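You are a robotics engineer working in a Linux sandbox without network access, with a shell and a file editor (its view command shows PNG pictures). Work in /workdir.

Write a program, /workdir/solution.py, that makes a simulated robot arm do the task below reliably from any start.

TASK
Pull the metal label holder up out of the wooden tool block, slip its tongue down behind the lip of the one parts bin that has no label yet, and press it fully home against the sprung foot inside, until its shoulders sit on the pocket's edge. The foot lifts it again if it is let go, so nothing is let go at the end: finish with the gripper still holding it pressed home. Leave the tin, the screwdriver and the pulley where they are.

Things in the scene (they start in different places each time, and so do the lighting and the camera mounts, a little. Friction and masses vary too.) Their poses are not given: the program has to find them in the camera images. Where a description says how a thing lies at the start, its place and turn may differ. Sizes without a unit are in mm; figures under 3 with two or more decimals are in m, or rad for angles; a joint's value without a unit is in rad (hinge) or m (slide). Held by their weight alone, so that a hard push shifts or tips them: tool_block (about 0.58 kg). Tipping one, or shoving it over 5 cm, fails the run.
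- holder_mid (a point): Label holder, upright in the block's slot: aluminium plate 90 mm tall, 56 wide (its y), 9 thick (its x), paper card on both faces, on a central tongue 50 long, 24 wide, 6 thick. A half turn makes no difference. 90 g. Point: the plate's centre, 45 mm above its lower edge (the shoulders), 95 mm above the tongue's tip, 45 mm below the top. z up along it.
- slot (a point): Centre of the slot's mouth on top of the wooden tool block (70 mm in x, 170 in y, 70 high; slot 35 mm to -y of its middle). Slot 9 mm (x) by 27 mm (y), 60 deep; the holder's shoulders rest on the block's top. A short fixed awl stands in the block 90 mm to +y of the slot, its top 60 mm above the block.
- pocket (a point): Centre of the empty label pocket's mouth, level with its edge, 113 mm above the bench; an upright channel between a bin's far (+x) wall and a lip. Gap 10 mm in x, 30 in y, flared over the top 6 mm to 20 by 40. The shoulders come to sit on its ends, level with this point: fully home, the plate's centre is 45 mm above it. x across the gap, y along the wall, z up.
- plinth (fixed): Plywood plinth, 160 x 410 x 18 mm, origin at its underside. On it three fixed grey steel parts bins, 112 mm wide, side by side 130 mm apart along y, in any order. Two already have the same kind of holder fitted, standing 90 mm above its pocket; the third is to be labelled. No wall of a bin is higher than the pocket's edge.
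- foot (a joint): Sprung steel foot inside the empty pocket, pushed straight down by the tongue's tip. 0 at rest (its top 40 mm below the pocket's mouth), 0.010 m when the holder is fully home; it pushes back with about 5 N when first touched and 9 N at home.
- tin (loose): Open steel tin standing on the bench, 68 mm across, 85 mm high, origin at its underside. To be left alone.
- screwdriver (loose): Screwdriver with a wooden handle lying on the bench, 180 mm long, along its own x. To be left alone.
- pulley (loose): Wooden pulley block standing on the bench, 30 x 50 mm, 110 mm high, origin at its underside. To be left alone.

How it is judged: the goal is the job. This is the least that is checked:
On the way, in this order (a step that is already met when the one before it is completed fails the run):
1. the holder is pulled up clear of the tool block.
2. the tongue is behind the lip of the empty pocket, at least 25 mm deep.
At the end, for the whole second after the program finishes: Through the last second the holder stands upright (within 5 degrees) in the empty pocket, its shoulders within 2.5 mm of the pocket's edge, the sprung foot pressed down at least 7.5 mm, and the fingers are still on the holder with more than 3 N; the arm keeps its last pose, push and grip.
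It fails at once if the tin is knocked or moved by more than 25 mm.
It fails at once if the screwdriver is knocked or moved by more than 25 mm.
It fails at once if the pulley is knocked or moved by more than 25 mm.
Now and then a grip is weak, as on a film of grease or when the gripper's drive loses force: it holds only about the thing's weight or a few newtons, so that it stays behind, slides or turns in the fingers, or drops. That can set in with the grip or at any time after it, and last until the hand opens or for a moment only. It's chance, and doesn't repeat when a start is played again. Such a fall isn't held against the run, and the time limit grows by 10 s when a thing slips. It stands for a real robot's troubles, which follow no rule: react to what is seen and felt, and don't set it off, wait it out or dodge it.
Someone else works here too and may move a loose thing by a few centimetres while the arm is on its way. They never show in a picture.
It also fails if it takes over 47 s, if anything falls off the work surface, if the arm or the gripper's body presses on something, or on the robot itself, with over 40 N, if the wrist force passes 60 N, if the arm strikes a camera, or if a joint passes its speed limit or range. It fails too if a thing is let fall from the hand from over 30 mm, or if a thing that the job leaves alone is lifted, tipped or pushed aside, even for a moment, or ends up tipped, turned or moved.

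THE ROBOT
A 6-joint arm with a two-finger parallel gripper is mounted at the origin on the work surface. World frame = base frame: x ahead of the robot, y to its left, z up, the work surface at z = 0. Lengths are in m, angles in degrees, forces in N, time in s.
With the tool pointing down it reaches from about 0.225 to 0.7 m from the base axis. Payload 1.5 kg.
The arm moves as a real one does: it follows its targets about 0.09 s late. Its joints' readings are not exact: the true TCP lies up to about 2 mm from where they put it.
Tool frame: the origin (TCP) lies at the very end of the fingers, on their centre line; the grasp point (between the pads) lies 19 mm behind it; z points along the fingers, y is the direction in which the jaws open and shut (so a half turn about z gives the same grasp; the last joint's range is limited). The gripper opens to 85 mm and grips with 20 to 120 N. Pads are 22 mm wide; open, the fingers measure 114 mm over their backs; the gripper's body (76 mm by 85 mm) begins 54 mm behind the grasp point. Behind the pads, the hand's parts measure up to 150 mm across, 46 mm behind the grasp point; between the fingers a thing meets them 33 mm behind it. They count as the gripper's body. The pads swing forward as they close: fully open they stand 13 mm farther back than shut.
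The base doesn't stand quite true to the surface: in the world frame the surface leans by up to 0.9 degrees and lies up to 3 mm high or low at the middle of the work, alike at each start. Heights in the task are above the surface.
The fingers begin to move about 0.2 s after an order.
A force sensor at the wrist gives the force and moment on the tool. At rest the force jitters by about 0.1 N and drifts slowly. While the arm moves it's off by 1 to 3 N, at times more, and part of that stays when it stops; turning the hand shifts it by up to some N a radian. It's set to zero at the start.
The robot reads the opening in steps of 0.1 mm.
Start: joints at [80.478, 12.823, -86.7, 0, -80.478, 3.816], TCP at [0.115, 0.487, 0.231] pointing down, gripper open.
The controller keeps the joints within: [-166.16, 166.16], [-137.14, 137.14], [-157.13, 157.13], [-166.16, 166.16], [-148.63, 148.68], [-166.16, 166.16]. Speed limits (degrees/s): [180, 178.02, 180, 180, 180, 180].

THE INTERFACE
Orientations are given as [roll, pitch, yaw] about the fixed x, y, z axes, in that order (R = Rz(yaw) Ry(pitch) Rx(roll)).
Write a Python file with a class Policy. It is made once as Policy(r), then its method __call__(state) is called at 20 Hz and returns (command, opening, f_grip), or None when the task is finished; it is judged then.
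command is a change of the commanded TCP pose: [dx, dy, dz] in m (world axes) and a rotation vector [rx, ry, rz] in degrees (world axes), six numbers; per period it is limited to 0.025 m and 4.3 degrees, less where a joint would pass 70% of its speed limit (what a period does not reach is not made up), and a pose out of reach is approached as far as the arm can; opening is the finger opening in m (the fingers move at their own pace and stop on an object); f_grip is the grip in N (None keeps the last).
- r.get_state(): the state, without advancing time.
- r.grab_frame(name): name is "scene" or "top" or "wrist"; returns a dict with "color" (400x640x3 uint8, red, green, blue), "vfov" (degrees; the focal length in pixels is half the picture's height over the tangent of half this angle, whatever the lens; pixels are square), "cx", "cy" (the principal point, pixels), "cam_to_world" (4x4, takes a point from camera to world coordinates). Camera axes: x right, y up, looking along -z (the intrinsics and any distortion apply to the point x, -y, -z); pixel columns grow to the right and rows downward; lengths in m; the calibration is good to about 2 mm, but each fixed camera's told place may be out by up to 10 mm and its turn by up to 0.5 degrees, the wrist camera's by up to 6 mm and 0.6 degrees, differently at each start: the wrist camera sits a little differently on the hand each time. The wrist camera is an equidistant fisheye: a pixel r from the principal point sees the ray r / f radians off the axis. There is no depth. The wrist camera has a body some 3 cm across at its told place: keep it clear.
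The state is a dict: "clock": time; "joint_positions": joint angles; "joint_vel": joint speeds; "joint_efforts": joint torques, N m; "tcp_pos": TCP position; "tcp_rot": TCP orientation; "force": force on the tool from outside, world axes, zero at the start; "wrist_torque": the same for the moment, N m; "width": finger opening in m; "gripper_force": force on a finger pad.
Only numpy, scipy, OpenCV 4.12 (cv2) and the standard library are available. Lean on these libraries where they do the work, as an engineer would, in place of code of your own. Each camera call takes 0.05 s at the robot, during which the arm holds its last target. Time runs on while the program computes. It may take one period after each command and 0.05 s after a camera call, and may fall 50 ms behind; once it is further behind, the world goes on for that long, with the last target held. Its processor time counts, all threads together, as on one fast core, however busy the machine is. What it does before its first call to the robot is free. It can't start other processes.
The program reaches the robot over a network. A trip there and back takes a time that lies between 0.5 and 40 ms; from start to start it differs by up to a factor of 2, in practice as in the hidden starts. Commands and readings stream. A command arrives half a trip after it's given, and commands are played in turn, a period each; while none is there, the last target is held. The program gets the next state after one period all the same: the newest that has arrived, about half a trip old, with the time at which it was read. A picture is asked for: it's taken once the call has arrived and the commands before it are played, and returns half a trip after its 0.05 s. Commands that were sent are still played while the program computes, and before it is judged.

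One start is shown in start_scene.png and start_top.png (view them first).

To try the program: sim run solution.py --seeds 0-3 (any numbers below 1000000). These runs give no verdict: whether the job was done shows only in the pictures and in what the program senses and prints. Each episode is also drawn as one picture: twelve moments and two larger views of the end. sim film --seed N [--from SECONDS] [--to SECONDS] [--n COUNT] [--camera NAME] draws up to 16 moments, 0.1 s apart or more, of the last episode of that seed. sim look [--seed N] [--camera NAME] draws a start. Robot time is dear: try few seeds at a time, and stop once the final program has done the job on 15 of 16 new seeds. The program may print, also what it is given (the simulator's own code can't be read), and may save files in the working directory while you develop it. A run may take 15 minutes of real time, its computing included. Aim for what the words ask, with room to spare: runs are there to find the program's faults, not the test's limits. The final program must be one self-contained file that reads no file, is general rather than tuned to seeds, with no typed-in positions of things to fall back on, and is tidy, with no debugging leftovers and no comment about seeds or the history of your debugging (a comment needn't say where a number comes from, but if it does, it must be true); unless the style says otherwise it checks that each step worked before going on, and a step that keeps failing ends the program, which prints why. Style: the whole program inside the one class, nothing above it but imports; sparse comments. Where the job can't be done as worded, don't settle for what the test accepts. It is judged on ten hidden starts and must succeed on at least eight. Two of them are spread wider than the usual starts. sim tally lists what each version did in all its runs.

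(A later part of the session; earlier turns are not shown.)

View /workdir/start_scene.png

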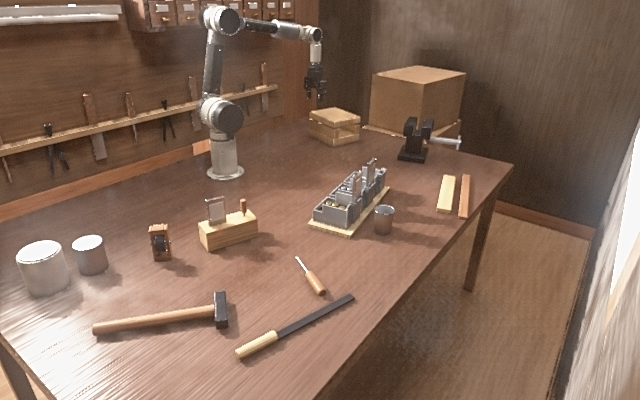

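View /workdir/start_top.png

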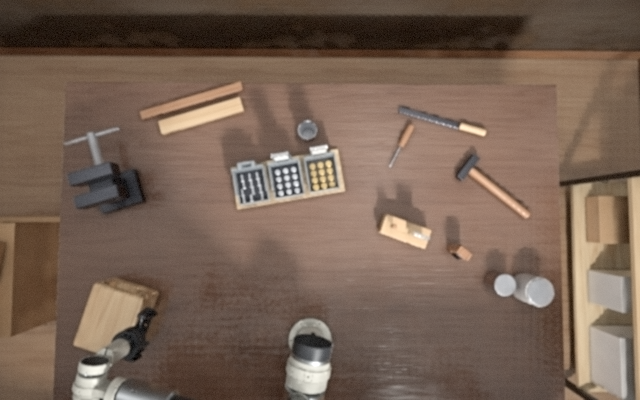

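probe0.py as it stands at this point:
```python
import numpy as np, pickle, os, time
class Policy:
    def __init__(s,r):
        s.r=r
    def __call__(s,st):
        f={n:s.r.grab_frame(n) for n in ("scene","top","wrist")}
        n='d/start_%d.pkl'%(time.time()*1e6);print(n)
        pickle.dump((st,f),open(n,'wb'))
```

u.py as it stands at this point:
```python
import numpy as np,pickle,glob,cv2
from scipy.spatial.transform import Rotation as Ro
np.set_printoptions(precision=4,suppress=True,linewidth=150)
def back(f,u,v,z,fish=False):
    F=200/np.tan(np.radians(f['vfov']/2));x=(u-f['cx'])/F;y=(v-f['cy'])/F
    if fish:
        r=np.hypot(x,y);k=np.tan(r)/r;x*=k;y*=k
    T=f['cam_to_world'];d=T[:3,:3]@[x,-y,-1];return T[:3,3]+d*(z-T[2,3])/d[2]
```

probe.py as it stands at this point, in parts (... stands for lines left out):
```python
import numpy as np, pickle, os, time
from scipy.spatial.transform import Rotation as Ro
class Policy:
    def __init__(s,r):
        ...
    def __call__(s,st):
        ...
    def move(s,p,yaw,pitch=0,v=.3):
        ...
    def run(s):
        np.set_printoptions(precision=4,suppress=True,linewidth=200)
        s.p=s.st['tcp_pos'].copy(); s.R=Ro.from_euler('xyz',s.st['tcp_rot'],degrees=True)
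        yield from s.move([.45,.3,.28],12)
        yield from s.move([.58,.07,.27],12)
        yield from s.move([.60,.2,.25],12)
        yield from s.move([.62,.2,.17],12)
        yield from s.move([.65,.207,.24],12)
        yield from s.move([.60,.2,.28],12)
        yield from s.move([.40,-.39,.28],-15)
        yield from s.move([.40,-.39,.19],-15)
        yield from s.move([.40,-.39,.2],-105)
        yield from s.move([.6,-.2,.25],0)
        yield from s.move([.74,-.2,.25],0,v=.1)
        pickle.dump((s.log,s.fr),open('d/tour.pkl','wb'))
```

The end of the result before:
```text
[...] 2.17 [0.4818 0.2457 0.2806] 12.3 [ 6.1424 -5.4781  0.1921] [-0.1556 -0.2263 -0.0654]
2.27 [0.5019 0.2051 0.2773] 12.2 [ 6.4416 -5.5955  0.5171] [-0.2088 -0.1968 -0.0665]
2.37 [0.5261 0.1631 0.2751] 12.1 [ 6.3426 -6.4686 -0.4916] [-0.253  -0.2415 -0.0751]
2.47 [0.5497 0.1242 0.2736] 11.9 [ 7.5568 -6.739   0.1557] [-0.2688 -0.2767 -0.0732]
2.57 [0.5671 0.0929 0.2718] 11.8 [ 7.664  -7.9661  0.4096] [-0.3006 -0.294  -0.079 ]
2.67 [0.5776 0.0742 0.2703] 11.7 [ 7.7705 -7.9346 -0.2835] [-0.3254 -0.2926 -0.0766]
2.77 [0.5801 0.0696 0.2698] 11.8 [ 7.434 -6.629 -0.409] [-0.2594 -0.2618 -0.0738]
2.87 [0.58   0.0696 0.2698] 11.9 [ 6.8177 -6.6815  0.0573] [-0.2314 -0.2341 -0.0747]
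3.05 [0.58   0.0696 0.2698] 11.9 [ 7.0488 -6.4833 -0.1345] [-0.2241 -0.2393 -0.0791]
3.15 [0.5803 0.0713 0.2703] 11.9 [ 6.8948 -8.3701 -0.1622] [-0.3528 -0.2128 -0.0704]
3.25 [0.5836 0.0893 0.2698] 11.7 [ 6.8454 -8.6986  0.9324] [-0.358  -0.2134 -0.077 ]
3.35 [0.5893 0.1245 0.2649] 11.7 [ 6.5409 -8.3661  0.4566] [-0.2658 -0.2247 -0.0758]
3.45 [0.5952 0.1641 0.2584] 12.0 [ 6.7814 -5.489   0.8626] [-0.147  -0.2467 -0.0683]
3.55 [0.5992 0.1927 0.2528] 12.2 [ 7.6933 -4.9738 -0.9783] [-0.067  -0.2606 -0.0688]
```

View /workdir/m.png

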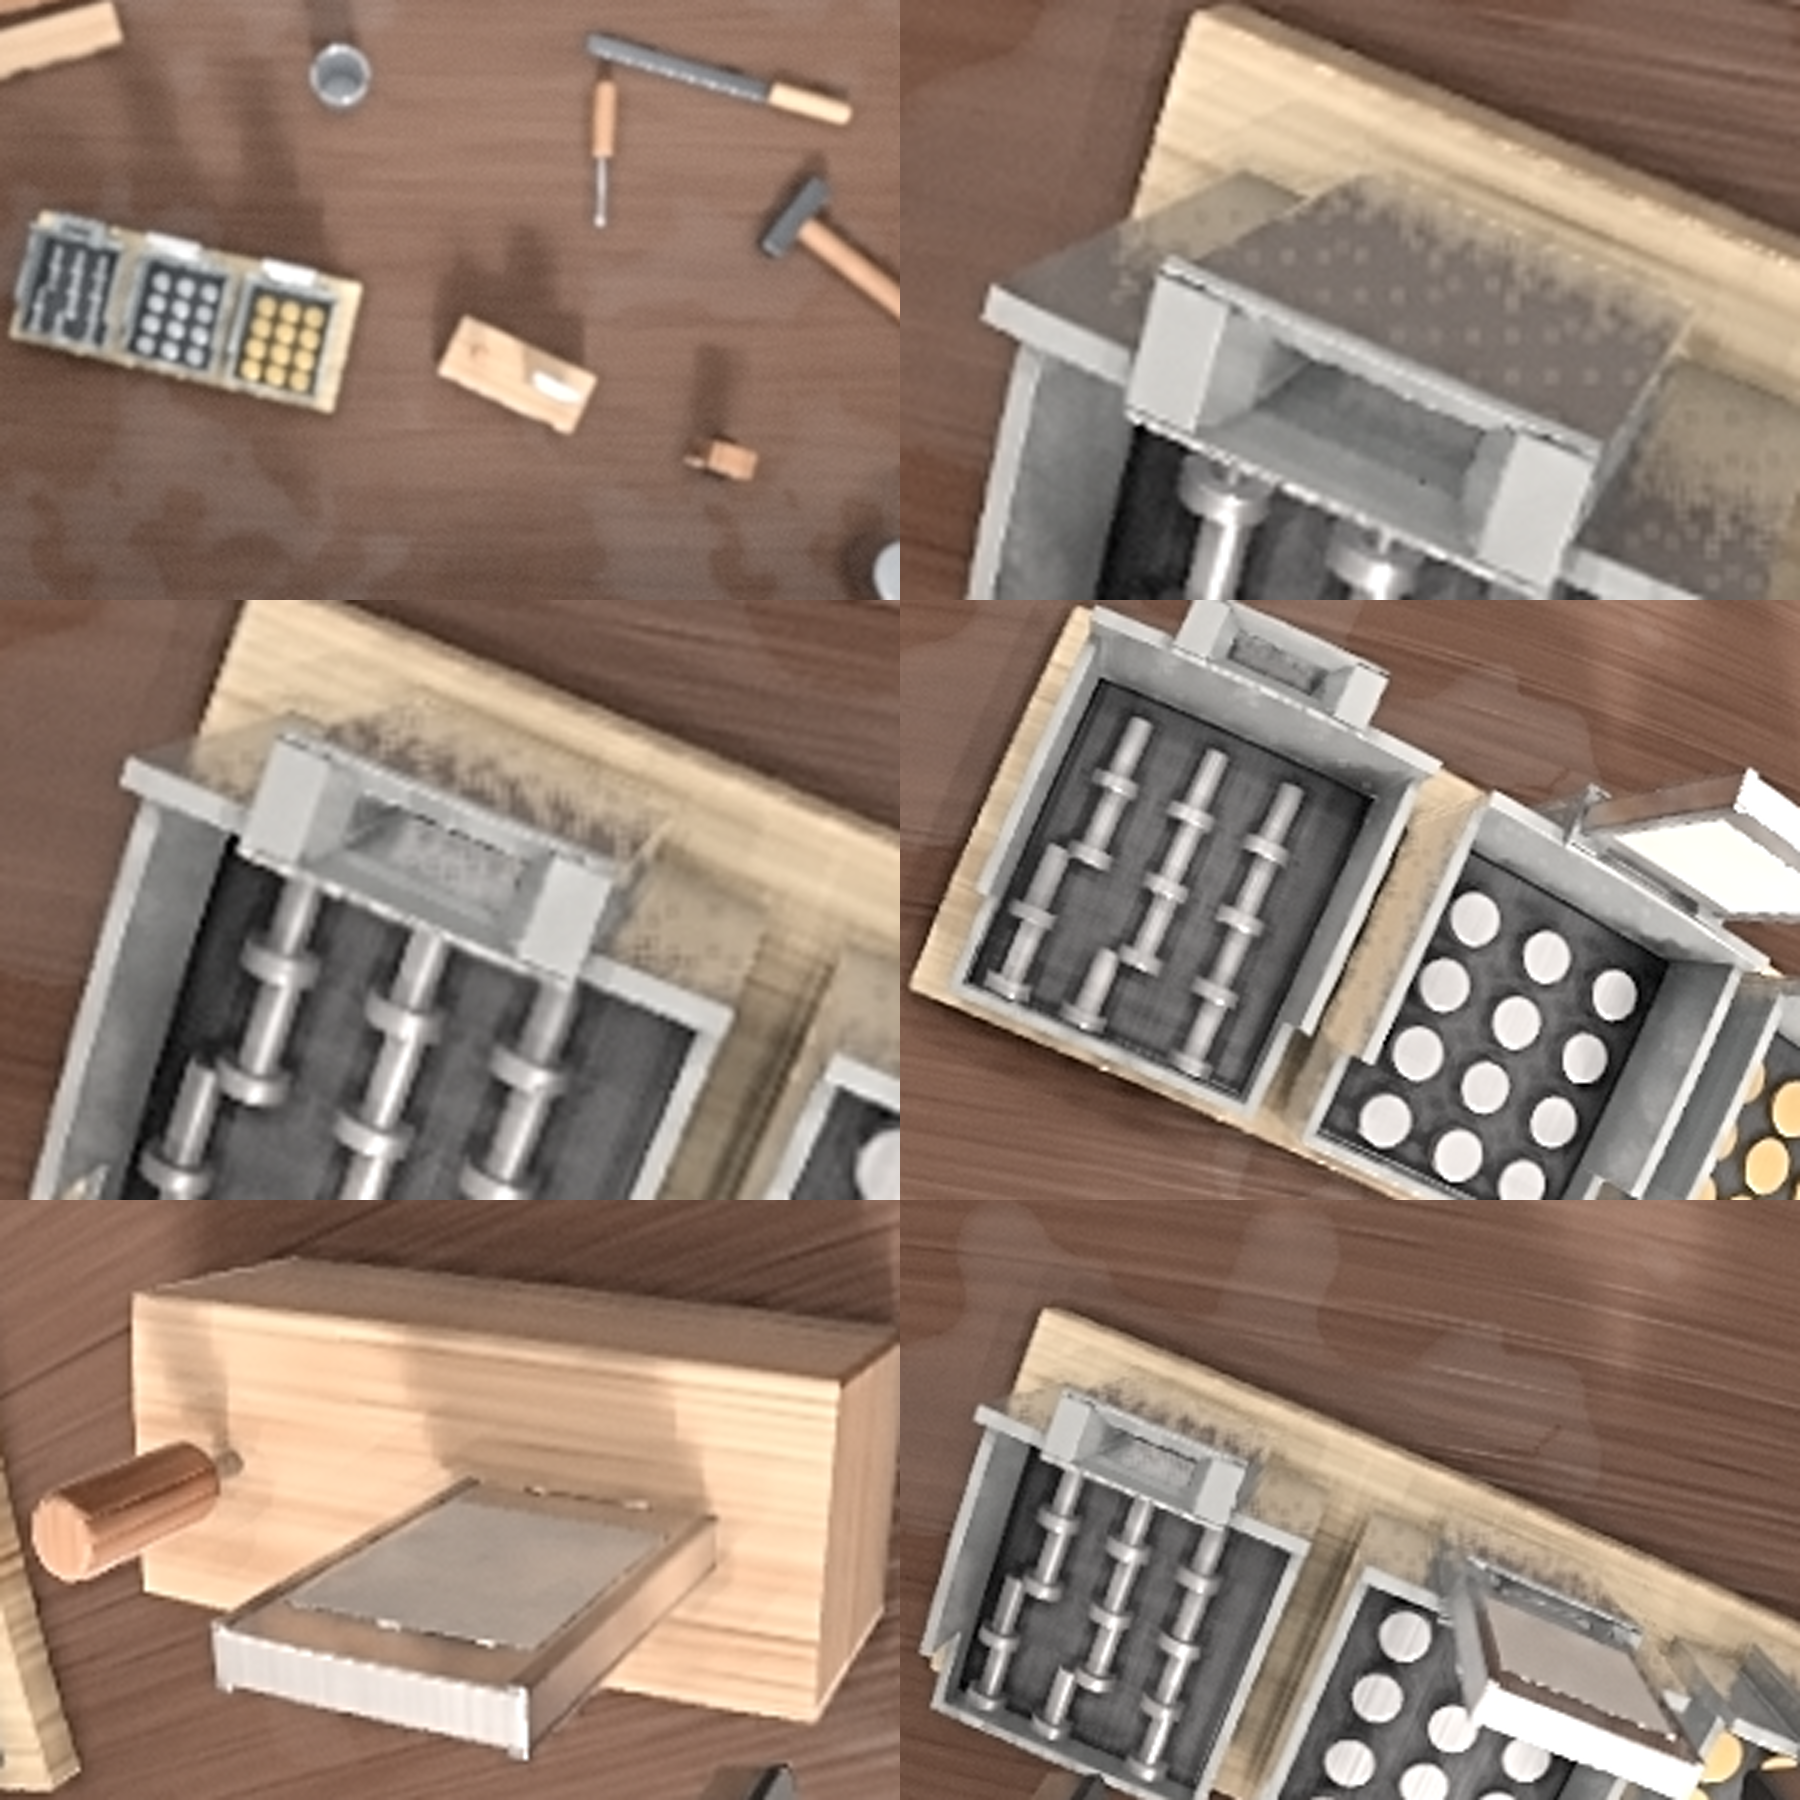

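```bash
cd /workdir; mv d/start_* d/s0.pkl; sim run probe0.py --seeds 1-11 > o.txt; python3 - <<'E'
import re,os
for s,n in re.findall(r'seed (\d+): ran.*?(d/start_\d+.pkl)',open('o.txt').read(),re.S): os.rename(n,f'd/s{s}.pkl')
E
for s in $(seq 100 159); do p=$(sim look --seed $s --camera top | awk '{print $2}'); mv $p d/top$s.png; done
cat >> u.py <<'E'
def proj(f,P,fish=True):
    T=f['cam_to_world'];c=(P-T[:3,3])@T[:3,:3]*[1,-1,-1];F=200/np.tan(np.radians(f['vfov']/2))
    r=np.hypot(c[...,0],c[...,1])+1e-12
    k=np.arctan2(r,c[...,2])/r if fish else 1/c[...,2]
    return c[...,:2]*(F*k)[...,None]+[f['cx'],f['cy']]
def ortho(f,o,yaw,hx,hy,res,fish=True):
    X,Y=np.meshgrid(np.arange(hx,-hx-1e-9,-res),np.arange(hy,-hy-1e-9,-res),indexing='ij')
    P=np.stack([X,Y,0*X],-1)@Ro.from_euler('z',yaw,degrees=True).as_matrix().T+o
    return cv2.remap(f['color'],proj(f,P,fish).astype('f4'),None,cv2.INTER_CUBIC)
def tri(obs):
    A=0;b=0
    for f,u,v in obs:
        o=f['cam_to_world'][:3,3];d=back(f,u,v,0,True)-o;d/=np.linalg.norm(d);M=np.eye(3)-np.outer(d,d);A=A+M;b=b+M@o
    return np.linalg.solve(A,b)
E
python3 -c "
from u import *
l,fr=pickle.load(open('d/tour.pkl','rb'));F=[x[1] for x in fr]
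a=back(F[2],140+125/5,120+170/5,.113,True);b=back(F[2],140+730/5,120+420/5,.113,True);print(a,b,np.linalg.norm(a-b))
yaw=np.degrees(np.arctan2(*(a-b)[1::-1]))-90;o=(a+b)/2;print(yaw,o)
ims=[]
for i in (0,1,2,3,4,5):
  im=ortho(F[i],o,yaw,.05,.08,.0002)[...,::-1].copy()
  for k in range(0,801,50): im[::6,k]=(0,0,255)
  for k in range(0,501,50): im[k,::6]=(0,0,255)
  ims.append(im)
cv2.imwrite('m.png',np.vstack([np.hstack(ims[i:i+2]) for i in range(0,6,2)]))
ims=[cv2.imread(f'd/top{i}.png')[110:310,190:490] for i in range(100,160)]
cv2.imwrite('m2.png',np.vstack([np.hstack(ims[i:i+6]) for i in range(0,60,6)]))
"
```

View /workdir/m.png

View /workdir/m2.png

```text
[0.6081 0.3312 0.113 ] [0.5874 0.2245 0.113 ] 0.10873067875512026
-10.989074688245395 [0.5977 0.2779 0.113 ]
```

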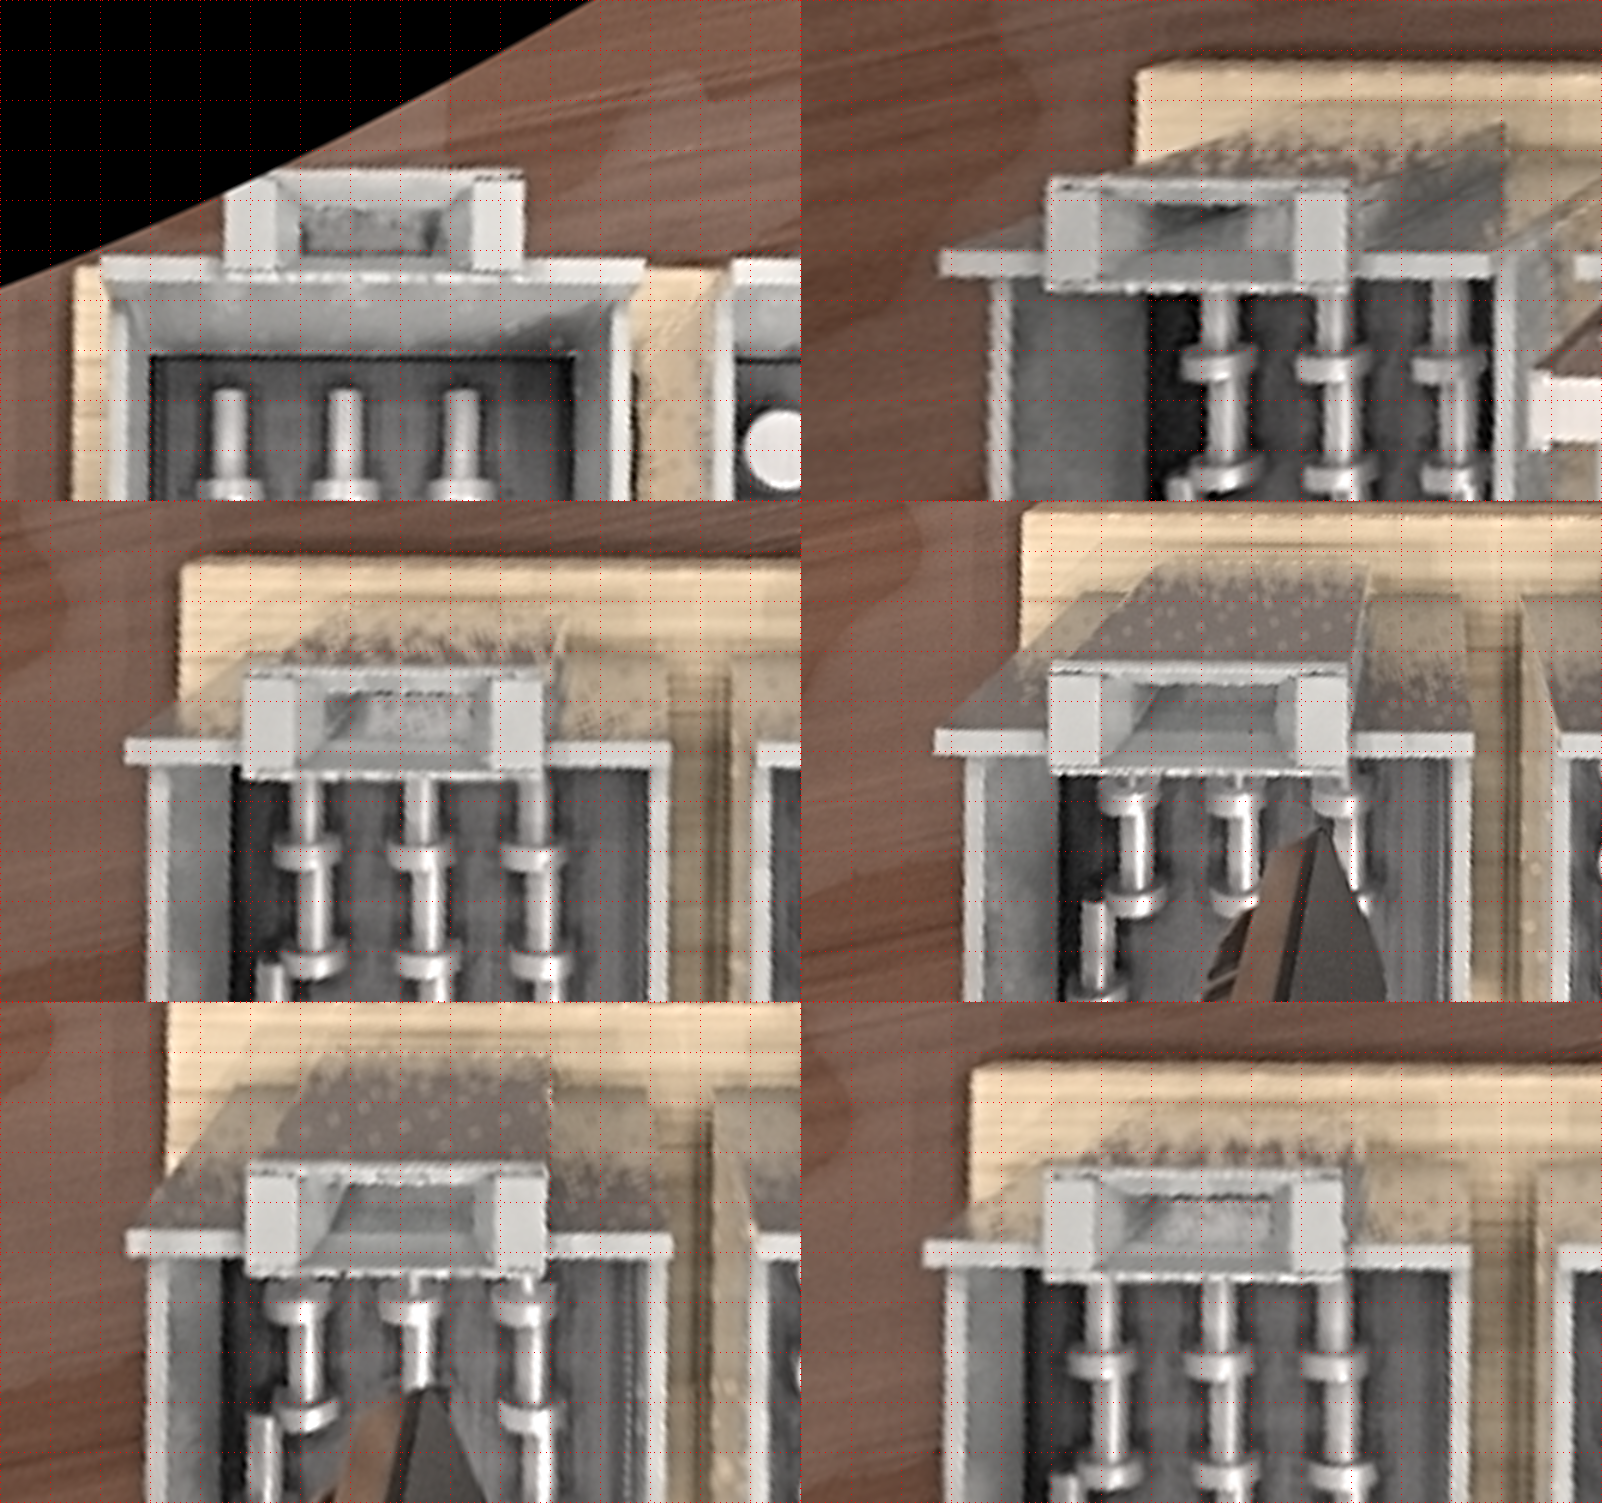

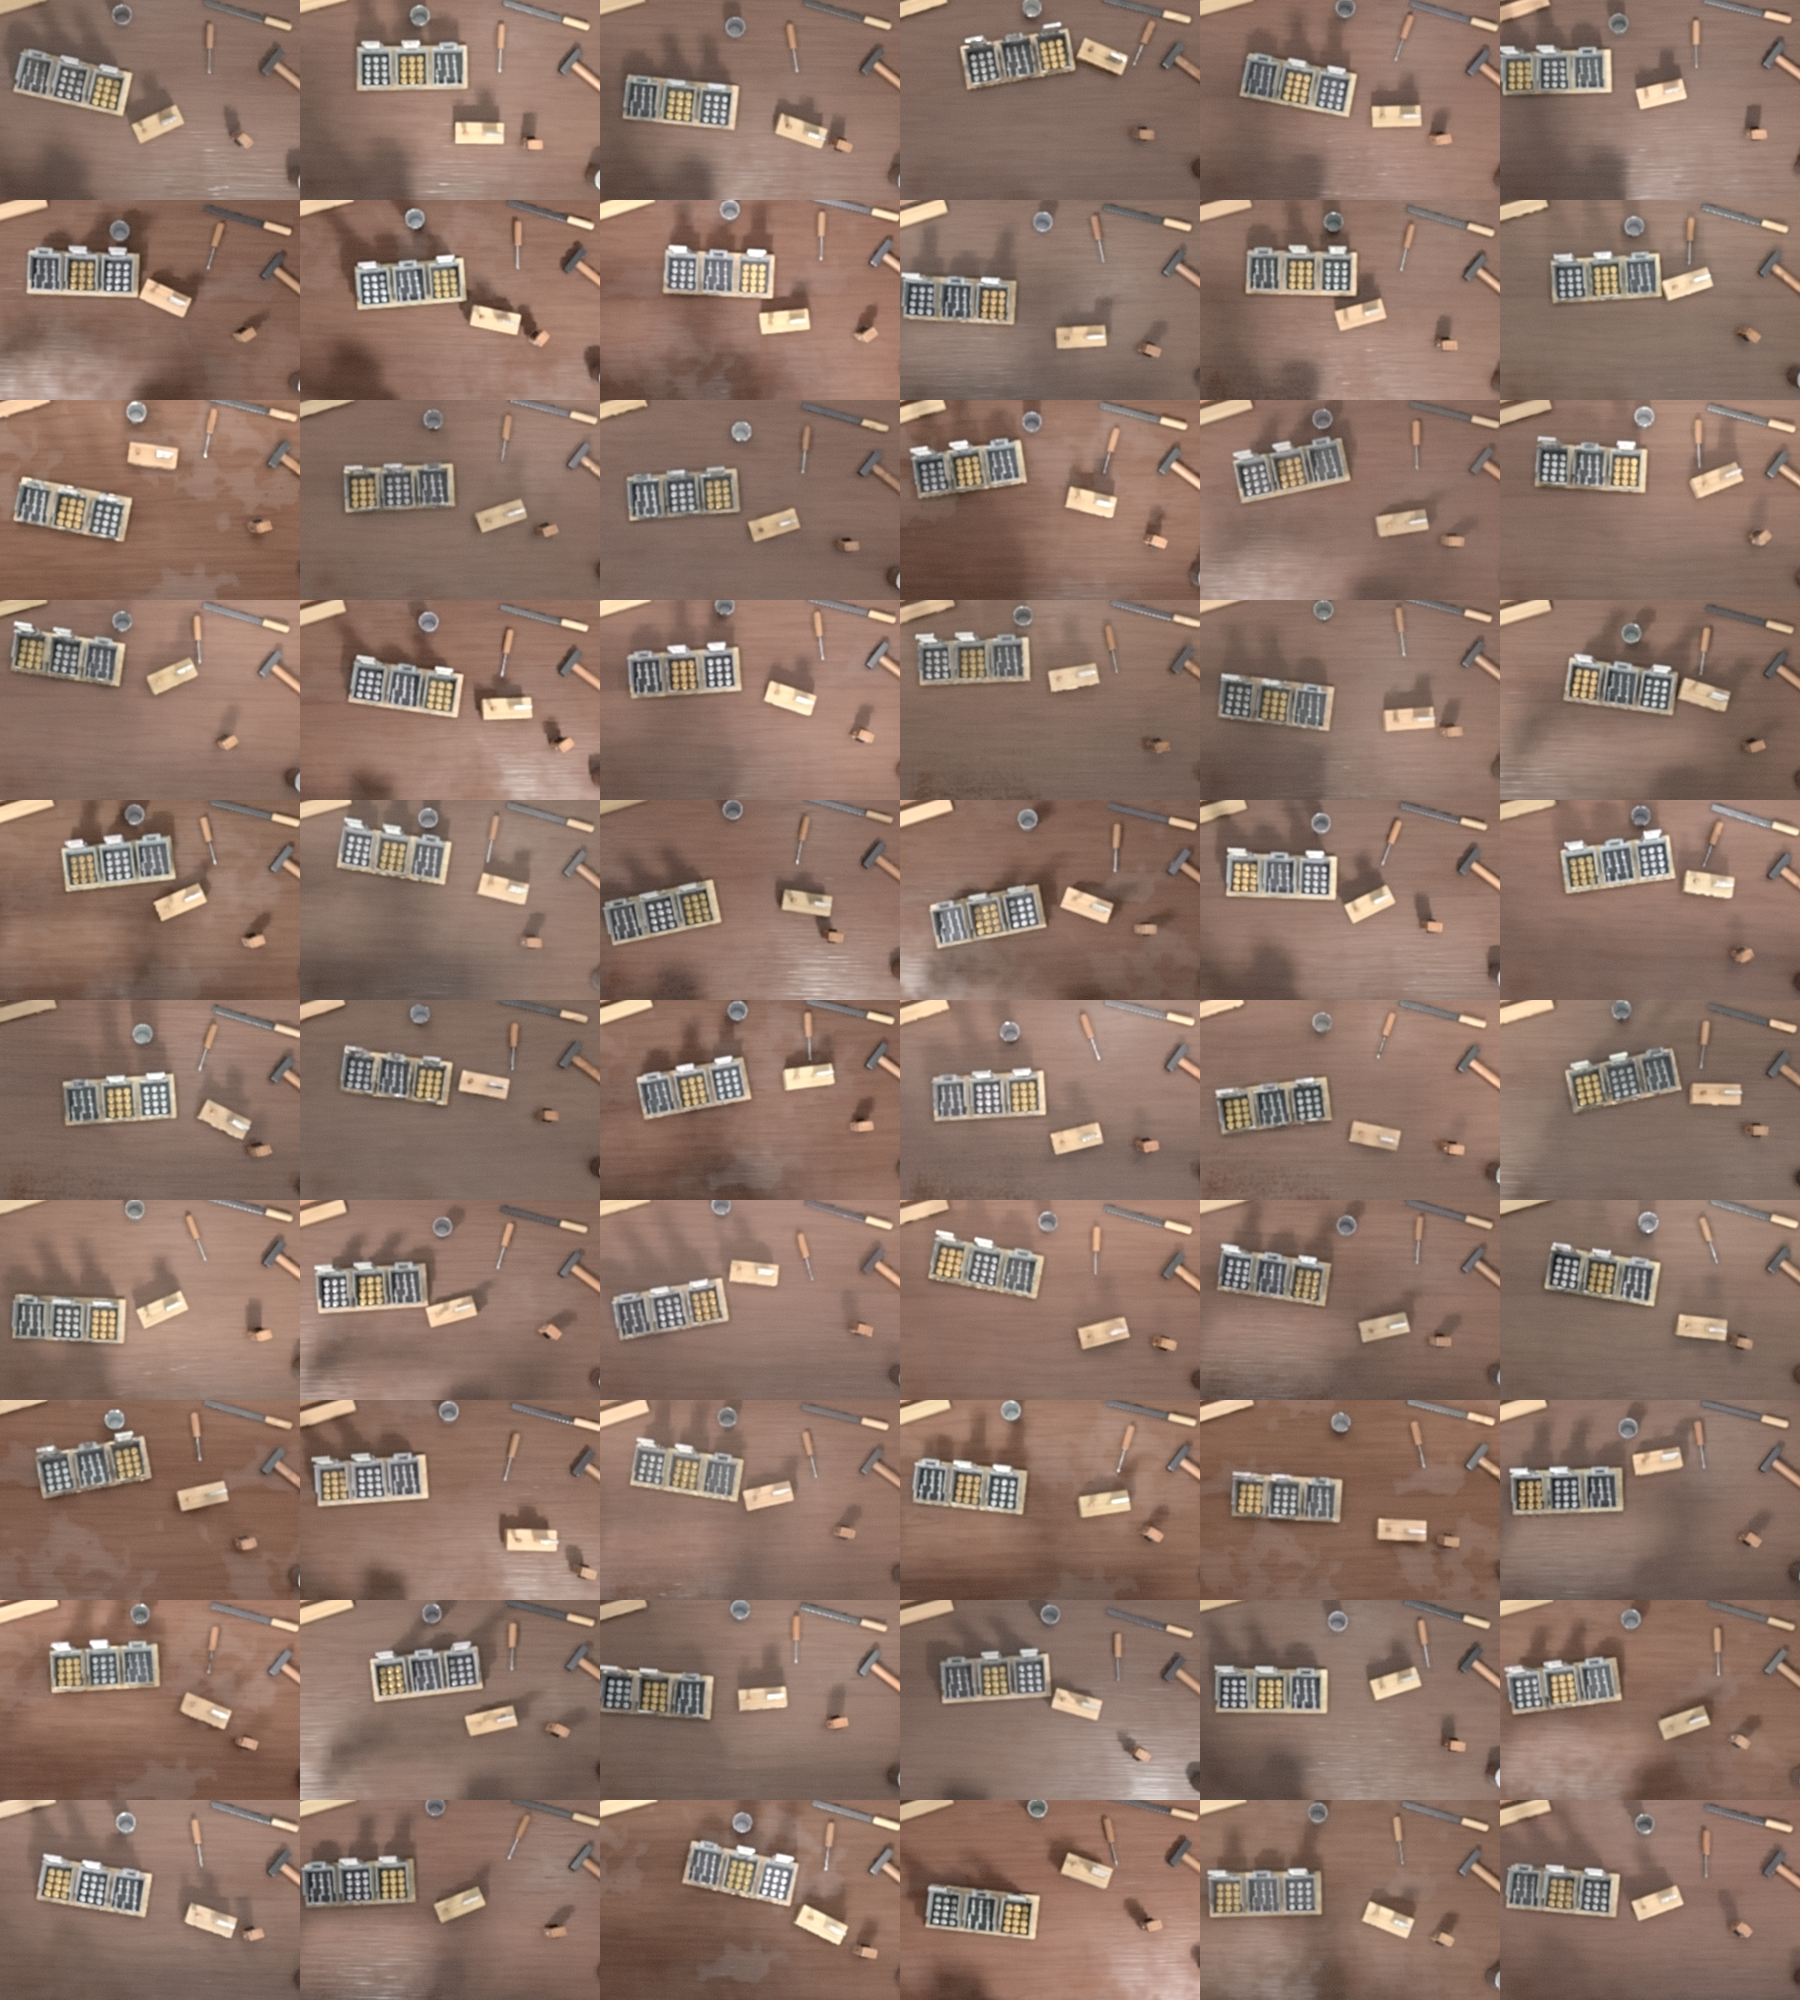

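```bash
cd /workdir; cat > coarse.py <<'E'
from u import *
def coarse(f):
    res=.004
    def find(z,feature,hx,hy,ring,veto=None):
        X,Y=np.meshgrid(np.arange(.1,.9,res),np.arange(-.7,.7,res),indexing='ij')
        im=cv2.remap(f['color'],proj(f,np.stack([X,Y,0*X+z],-1),False).astype('f4'),None,cv2.INTER_LINEAR).astype('f4')
        g=feature(im)
        ok=(np.hypot(X,Y)<.74)&(np.hypot(X,Y)>.22)&(X>.2)
        if veto is not None:
            c,s=np.cos(veto[2]),np.sin(veto[2]);ok&=(abs((X-veto[0])*c+(Y-veto[1])*s)>.1)|(abs(-(X-veto[0])*s+(Y-veto[1])*c)>.22)
        n=int((np.hypot(hx,hy)+ring)/res)+1;a,b=np.mgrid[-n:n+1,-n:n+1]*res
        best=(-1e9,)
        for yaw in np.radians(np.arange(-60,61,3)):
            u=abs(a*np.cos(yaw)+b*np.sin(yaw))-hx;v=abs(b*np.cos(yaw)-a*np.sin(yaw))-hy
            box=lambda du,dv:np.clip(.5-(u-du)/res,0,1)*np.clip(.5-(v-dv)/res,0,1)
            i=box(0,0);s1=box(ring,0)-i;s2=box(0,ring)-i
            k=i/i.sum()-.5*s1/s1.sum()-.5*s2/s2.sum()
            S=np.where(ok,cv2.filter2D(g,-1,k.astype('f4')),-1e9);j=S.argmax()
            best=max(best,(S.flat[j],X.flat[j],Y.flat[j],yaw))
        return np.array(best[1:]),best[0]
    def busy(im):
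        g=np.log(im.mean(2)+10)
        return np.minimum(cv2.morphologyEx(g,cv2.MORPH_GRADIENT,np.ones((3,3))),.4)/.4
    p,sp=find(.05,busy,.083,.205,.02)
    b,sb=find(.07,lambda im:np.log(np.maximum(im@np.array([1,.5,-.5],'f4'),10)),.035,.085,.016,p)
    return p,sp,b,sb
if __name__=='__main__':
  import time
  f=pickle.load(open('d/s0.pkl','rb'))[1]['top'];ims=[];S=[]
  for i in range(100,160):
    f['color']=cv2.imread(f'd/top{i}.png')[...,::-1].copy();t=time.process_time()
    p,sp,b,sb=coarse(f);S.append([*p,sp,*b,sb,time.process_time()-t])
    im=f['color'][...,::-1].copy()
    for q,hx,hy,z in((p,.08,.205,.018),(b,.035,.085,.07)):
        P=Ro.from_euler('z',q[2]).apply([[hx,hy,0],[hx,-hy,0],[-hx,-hy,0],[-hx,hy,0]])+[q[0],q[1],z]
        cv2.polylines(im,[proj(f,P,False).round().astype(int)],True,(0,255,0))
    ims.append(im[110:310,180:480])
  print(np.min(S,0),np.max(S,0))
  cv2.imwrite('m2.png',np.vstack([np.hstack(ims[i:i+6]) for i in range(0,60,6)]))
E
python3 coarse.py; python3 -c "
from u import *
ims=[]
for i in range(12):
  st,f=pickle.load(open(f'd/s{i}.pkl','rb'));w=f['wrist']
  T=np.eye(4);T[:3,:3]=Ro.from_euler('xyz',st['tcp_rot'],degrees=True).as_matrix();T[:3,3]=st['tcp_pos']
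  M=np.linalg.inv(T)@w['cam_to_world'];print(M[:3,3],Ro.from_matrix(M[:3,:3]).as_euler('xyz',degrees=True),w['vfov'],w['cx'],w['cy'],st['width'])
  w['cam_to_world']=M
  im=cv2.resize((255*(w['color'][...,::-1]/255)**.7).astype('u1'),None,fx=3,fy=3,interpolation=cv2.INTER_CUBIC)
  for s in(1,-1):
    P=np.array([[.011,.0427*s,-.05],[.011,.0427*s,-.013],[-.011,.0427*s,-.013],[-.011,.0427*s,-.05]])
    cv2.polylines(im,[(proj(w,P)*3+1).round().astype(int)],True,(0,255,0))
  ims.append(np.hstack([im[720:1150,450:750],im[720:1150,1200:1500]]))
cv2.imwrite('m.png',np.vstack([np.hstack(ims[i:i+3]) for i in range(0,12,3)]))
"
```

View /workdir/m2.png

View /workdir/m.png

```text
[ 0.42   -0.08   -0.2094  0.3429  0.36   -0.412  -0.4712  0.3264  0.2047] [ 0.68    0.252   0.2618  0.5038  0.66   -0.128   0.4712  0.5781  0.2526]
[ 0.0667  0.0004 -0.1418] [164.631    0.0972  89.9787] 57.75593393536021 319.2800830681681 207.09674074686947 0.085455
[ 0.0667  0.0004 -0.1418] [164.6313   0.0971  89.9786] 57.75593393536021 319.2800830681681 207.09674074686947 0.085455
[ 0.0667  0.0004 -0.1418] [164.6313   0.0972  89.9786] 57.75593393536021 319.2800830681681 207.09674074686947 0.085455
[ 0.0667  0.0004 -0.1418] [164.6311   0.0972  89.9786] 57.75593393536021 319.2800830681681 207.09674074686947 0.085455
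[ 0.0667  0.0004 -0.1418] [164.6312   0.0973  89.9786] 57.75593393536021 319.2800830681681 207.09674074686947 0.085455
[ 0.0667  0.0004 -0.1418] [164.6311   0.097   89.9789] 57.75593393536021 319.2800830681681 207.09674074686947 0.085455
[ 0.0667  0.0004 -0.1418] [164.6313   0.0971  89.9783] 57.75593393536021 319.2800830681681 207.09674074686947 0.085455
[ 0.0667  0.0004 -0.1418] [164.6312   0.0969  89.9787] 57.75593393536021 319.2800830681681 207.09674074686947 0.085455
[ 0.0667  0.0004 -0.1418] [164.6313   0.0972  89.9784] 57.75593393536021 319.2800830681681 207.09674074686947 0.085455
[ 0.0667  0.0004 -0.1418] [164.6311   0.0974  89.9786] 57.75593393536021 319.2800830681681 207.09674074686947 0.085455
[ 0.0667  0.0004 -0.1418] [164.6313   0.0973  89.9787] 57.75593393536021 319.2800830681681 207.09674074686947 0.085455
[ 0.0667  0.0004 -0.1418] [164.6313   0.0969  89.9786] 57.75593393536021 319.2800830681681 207.09674074686947 0.085455
```

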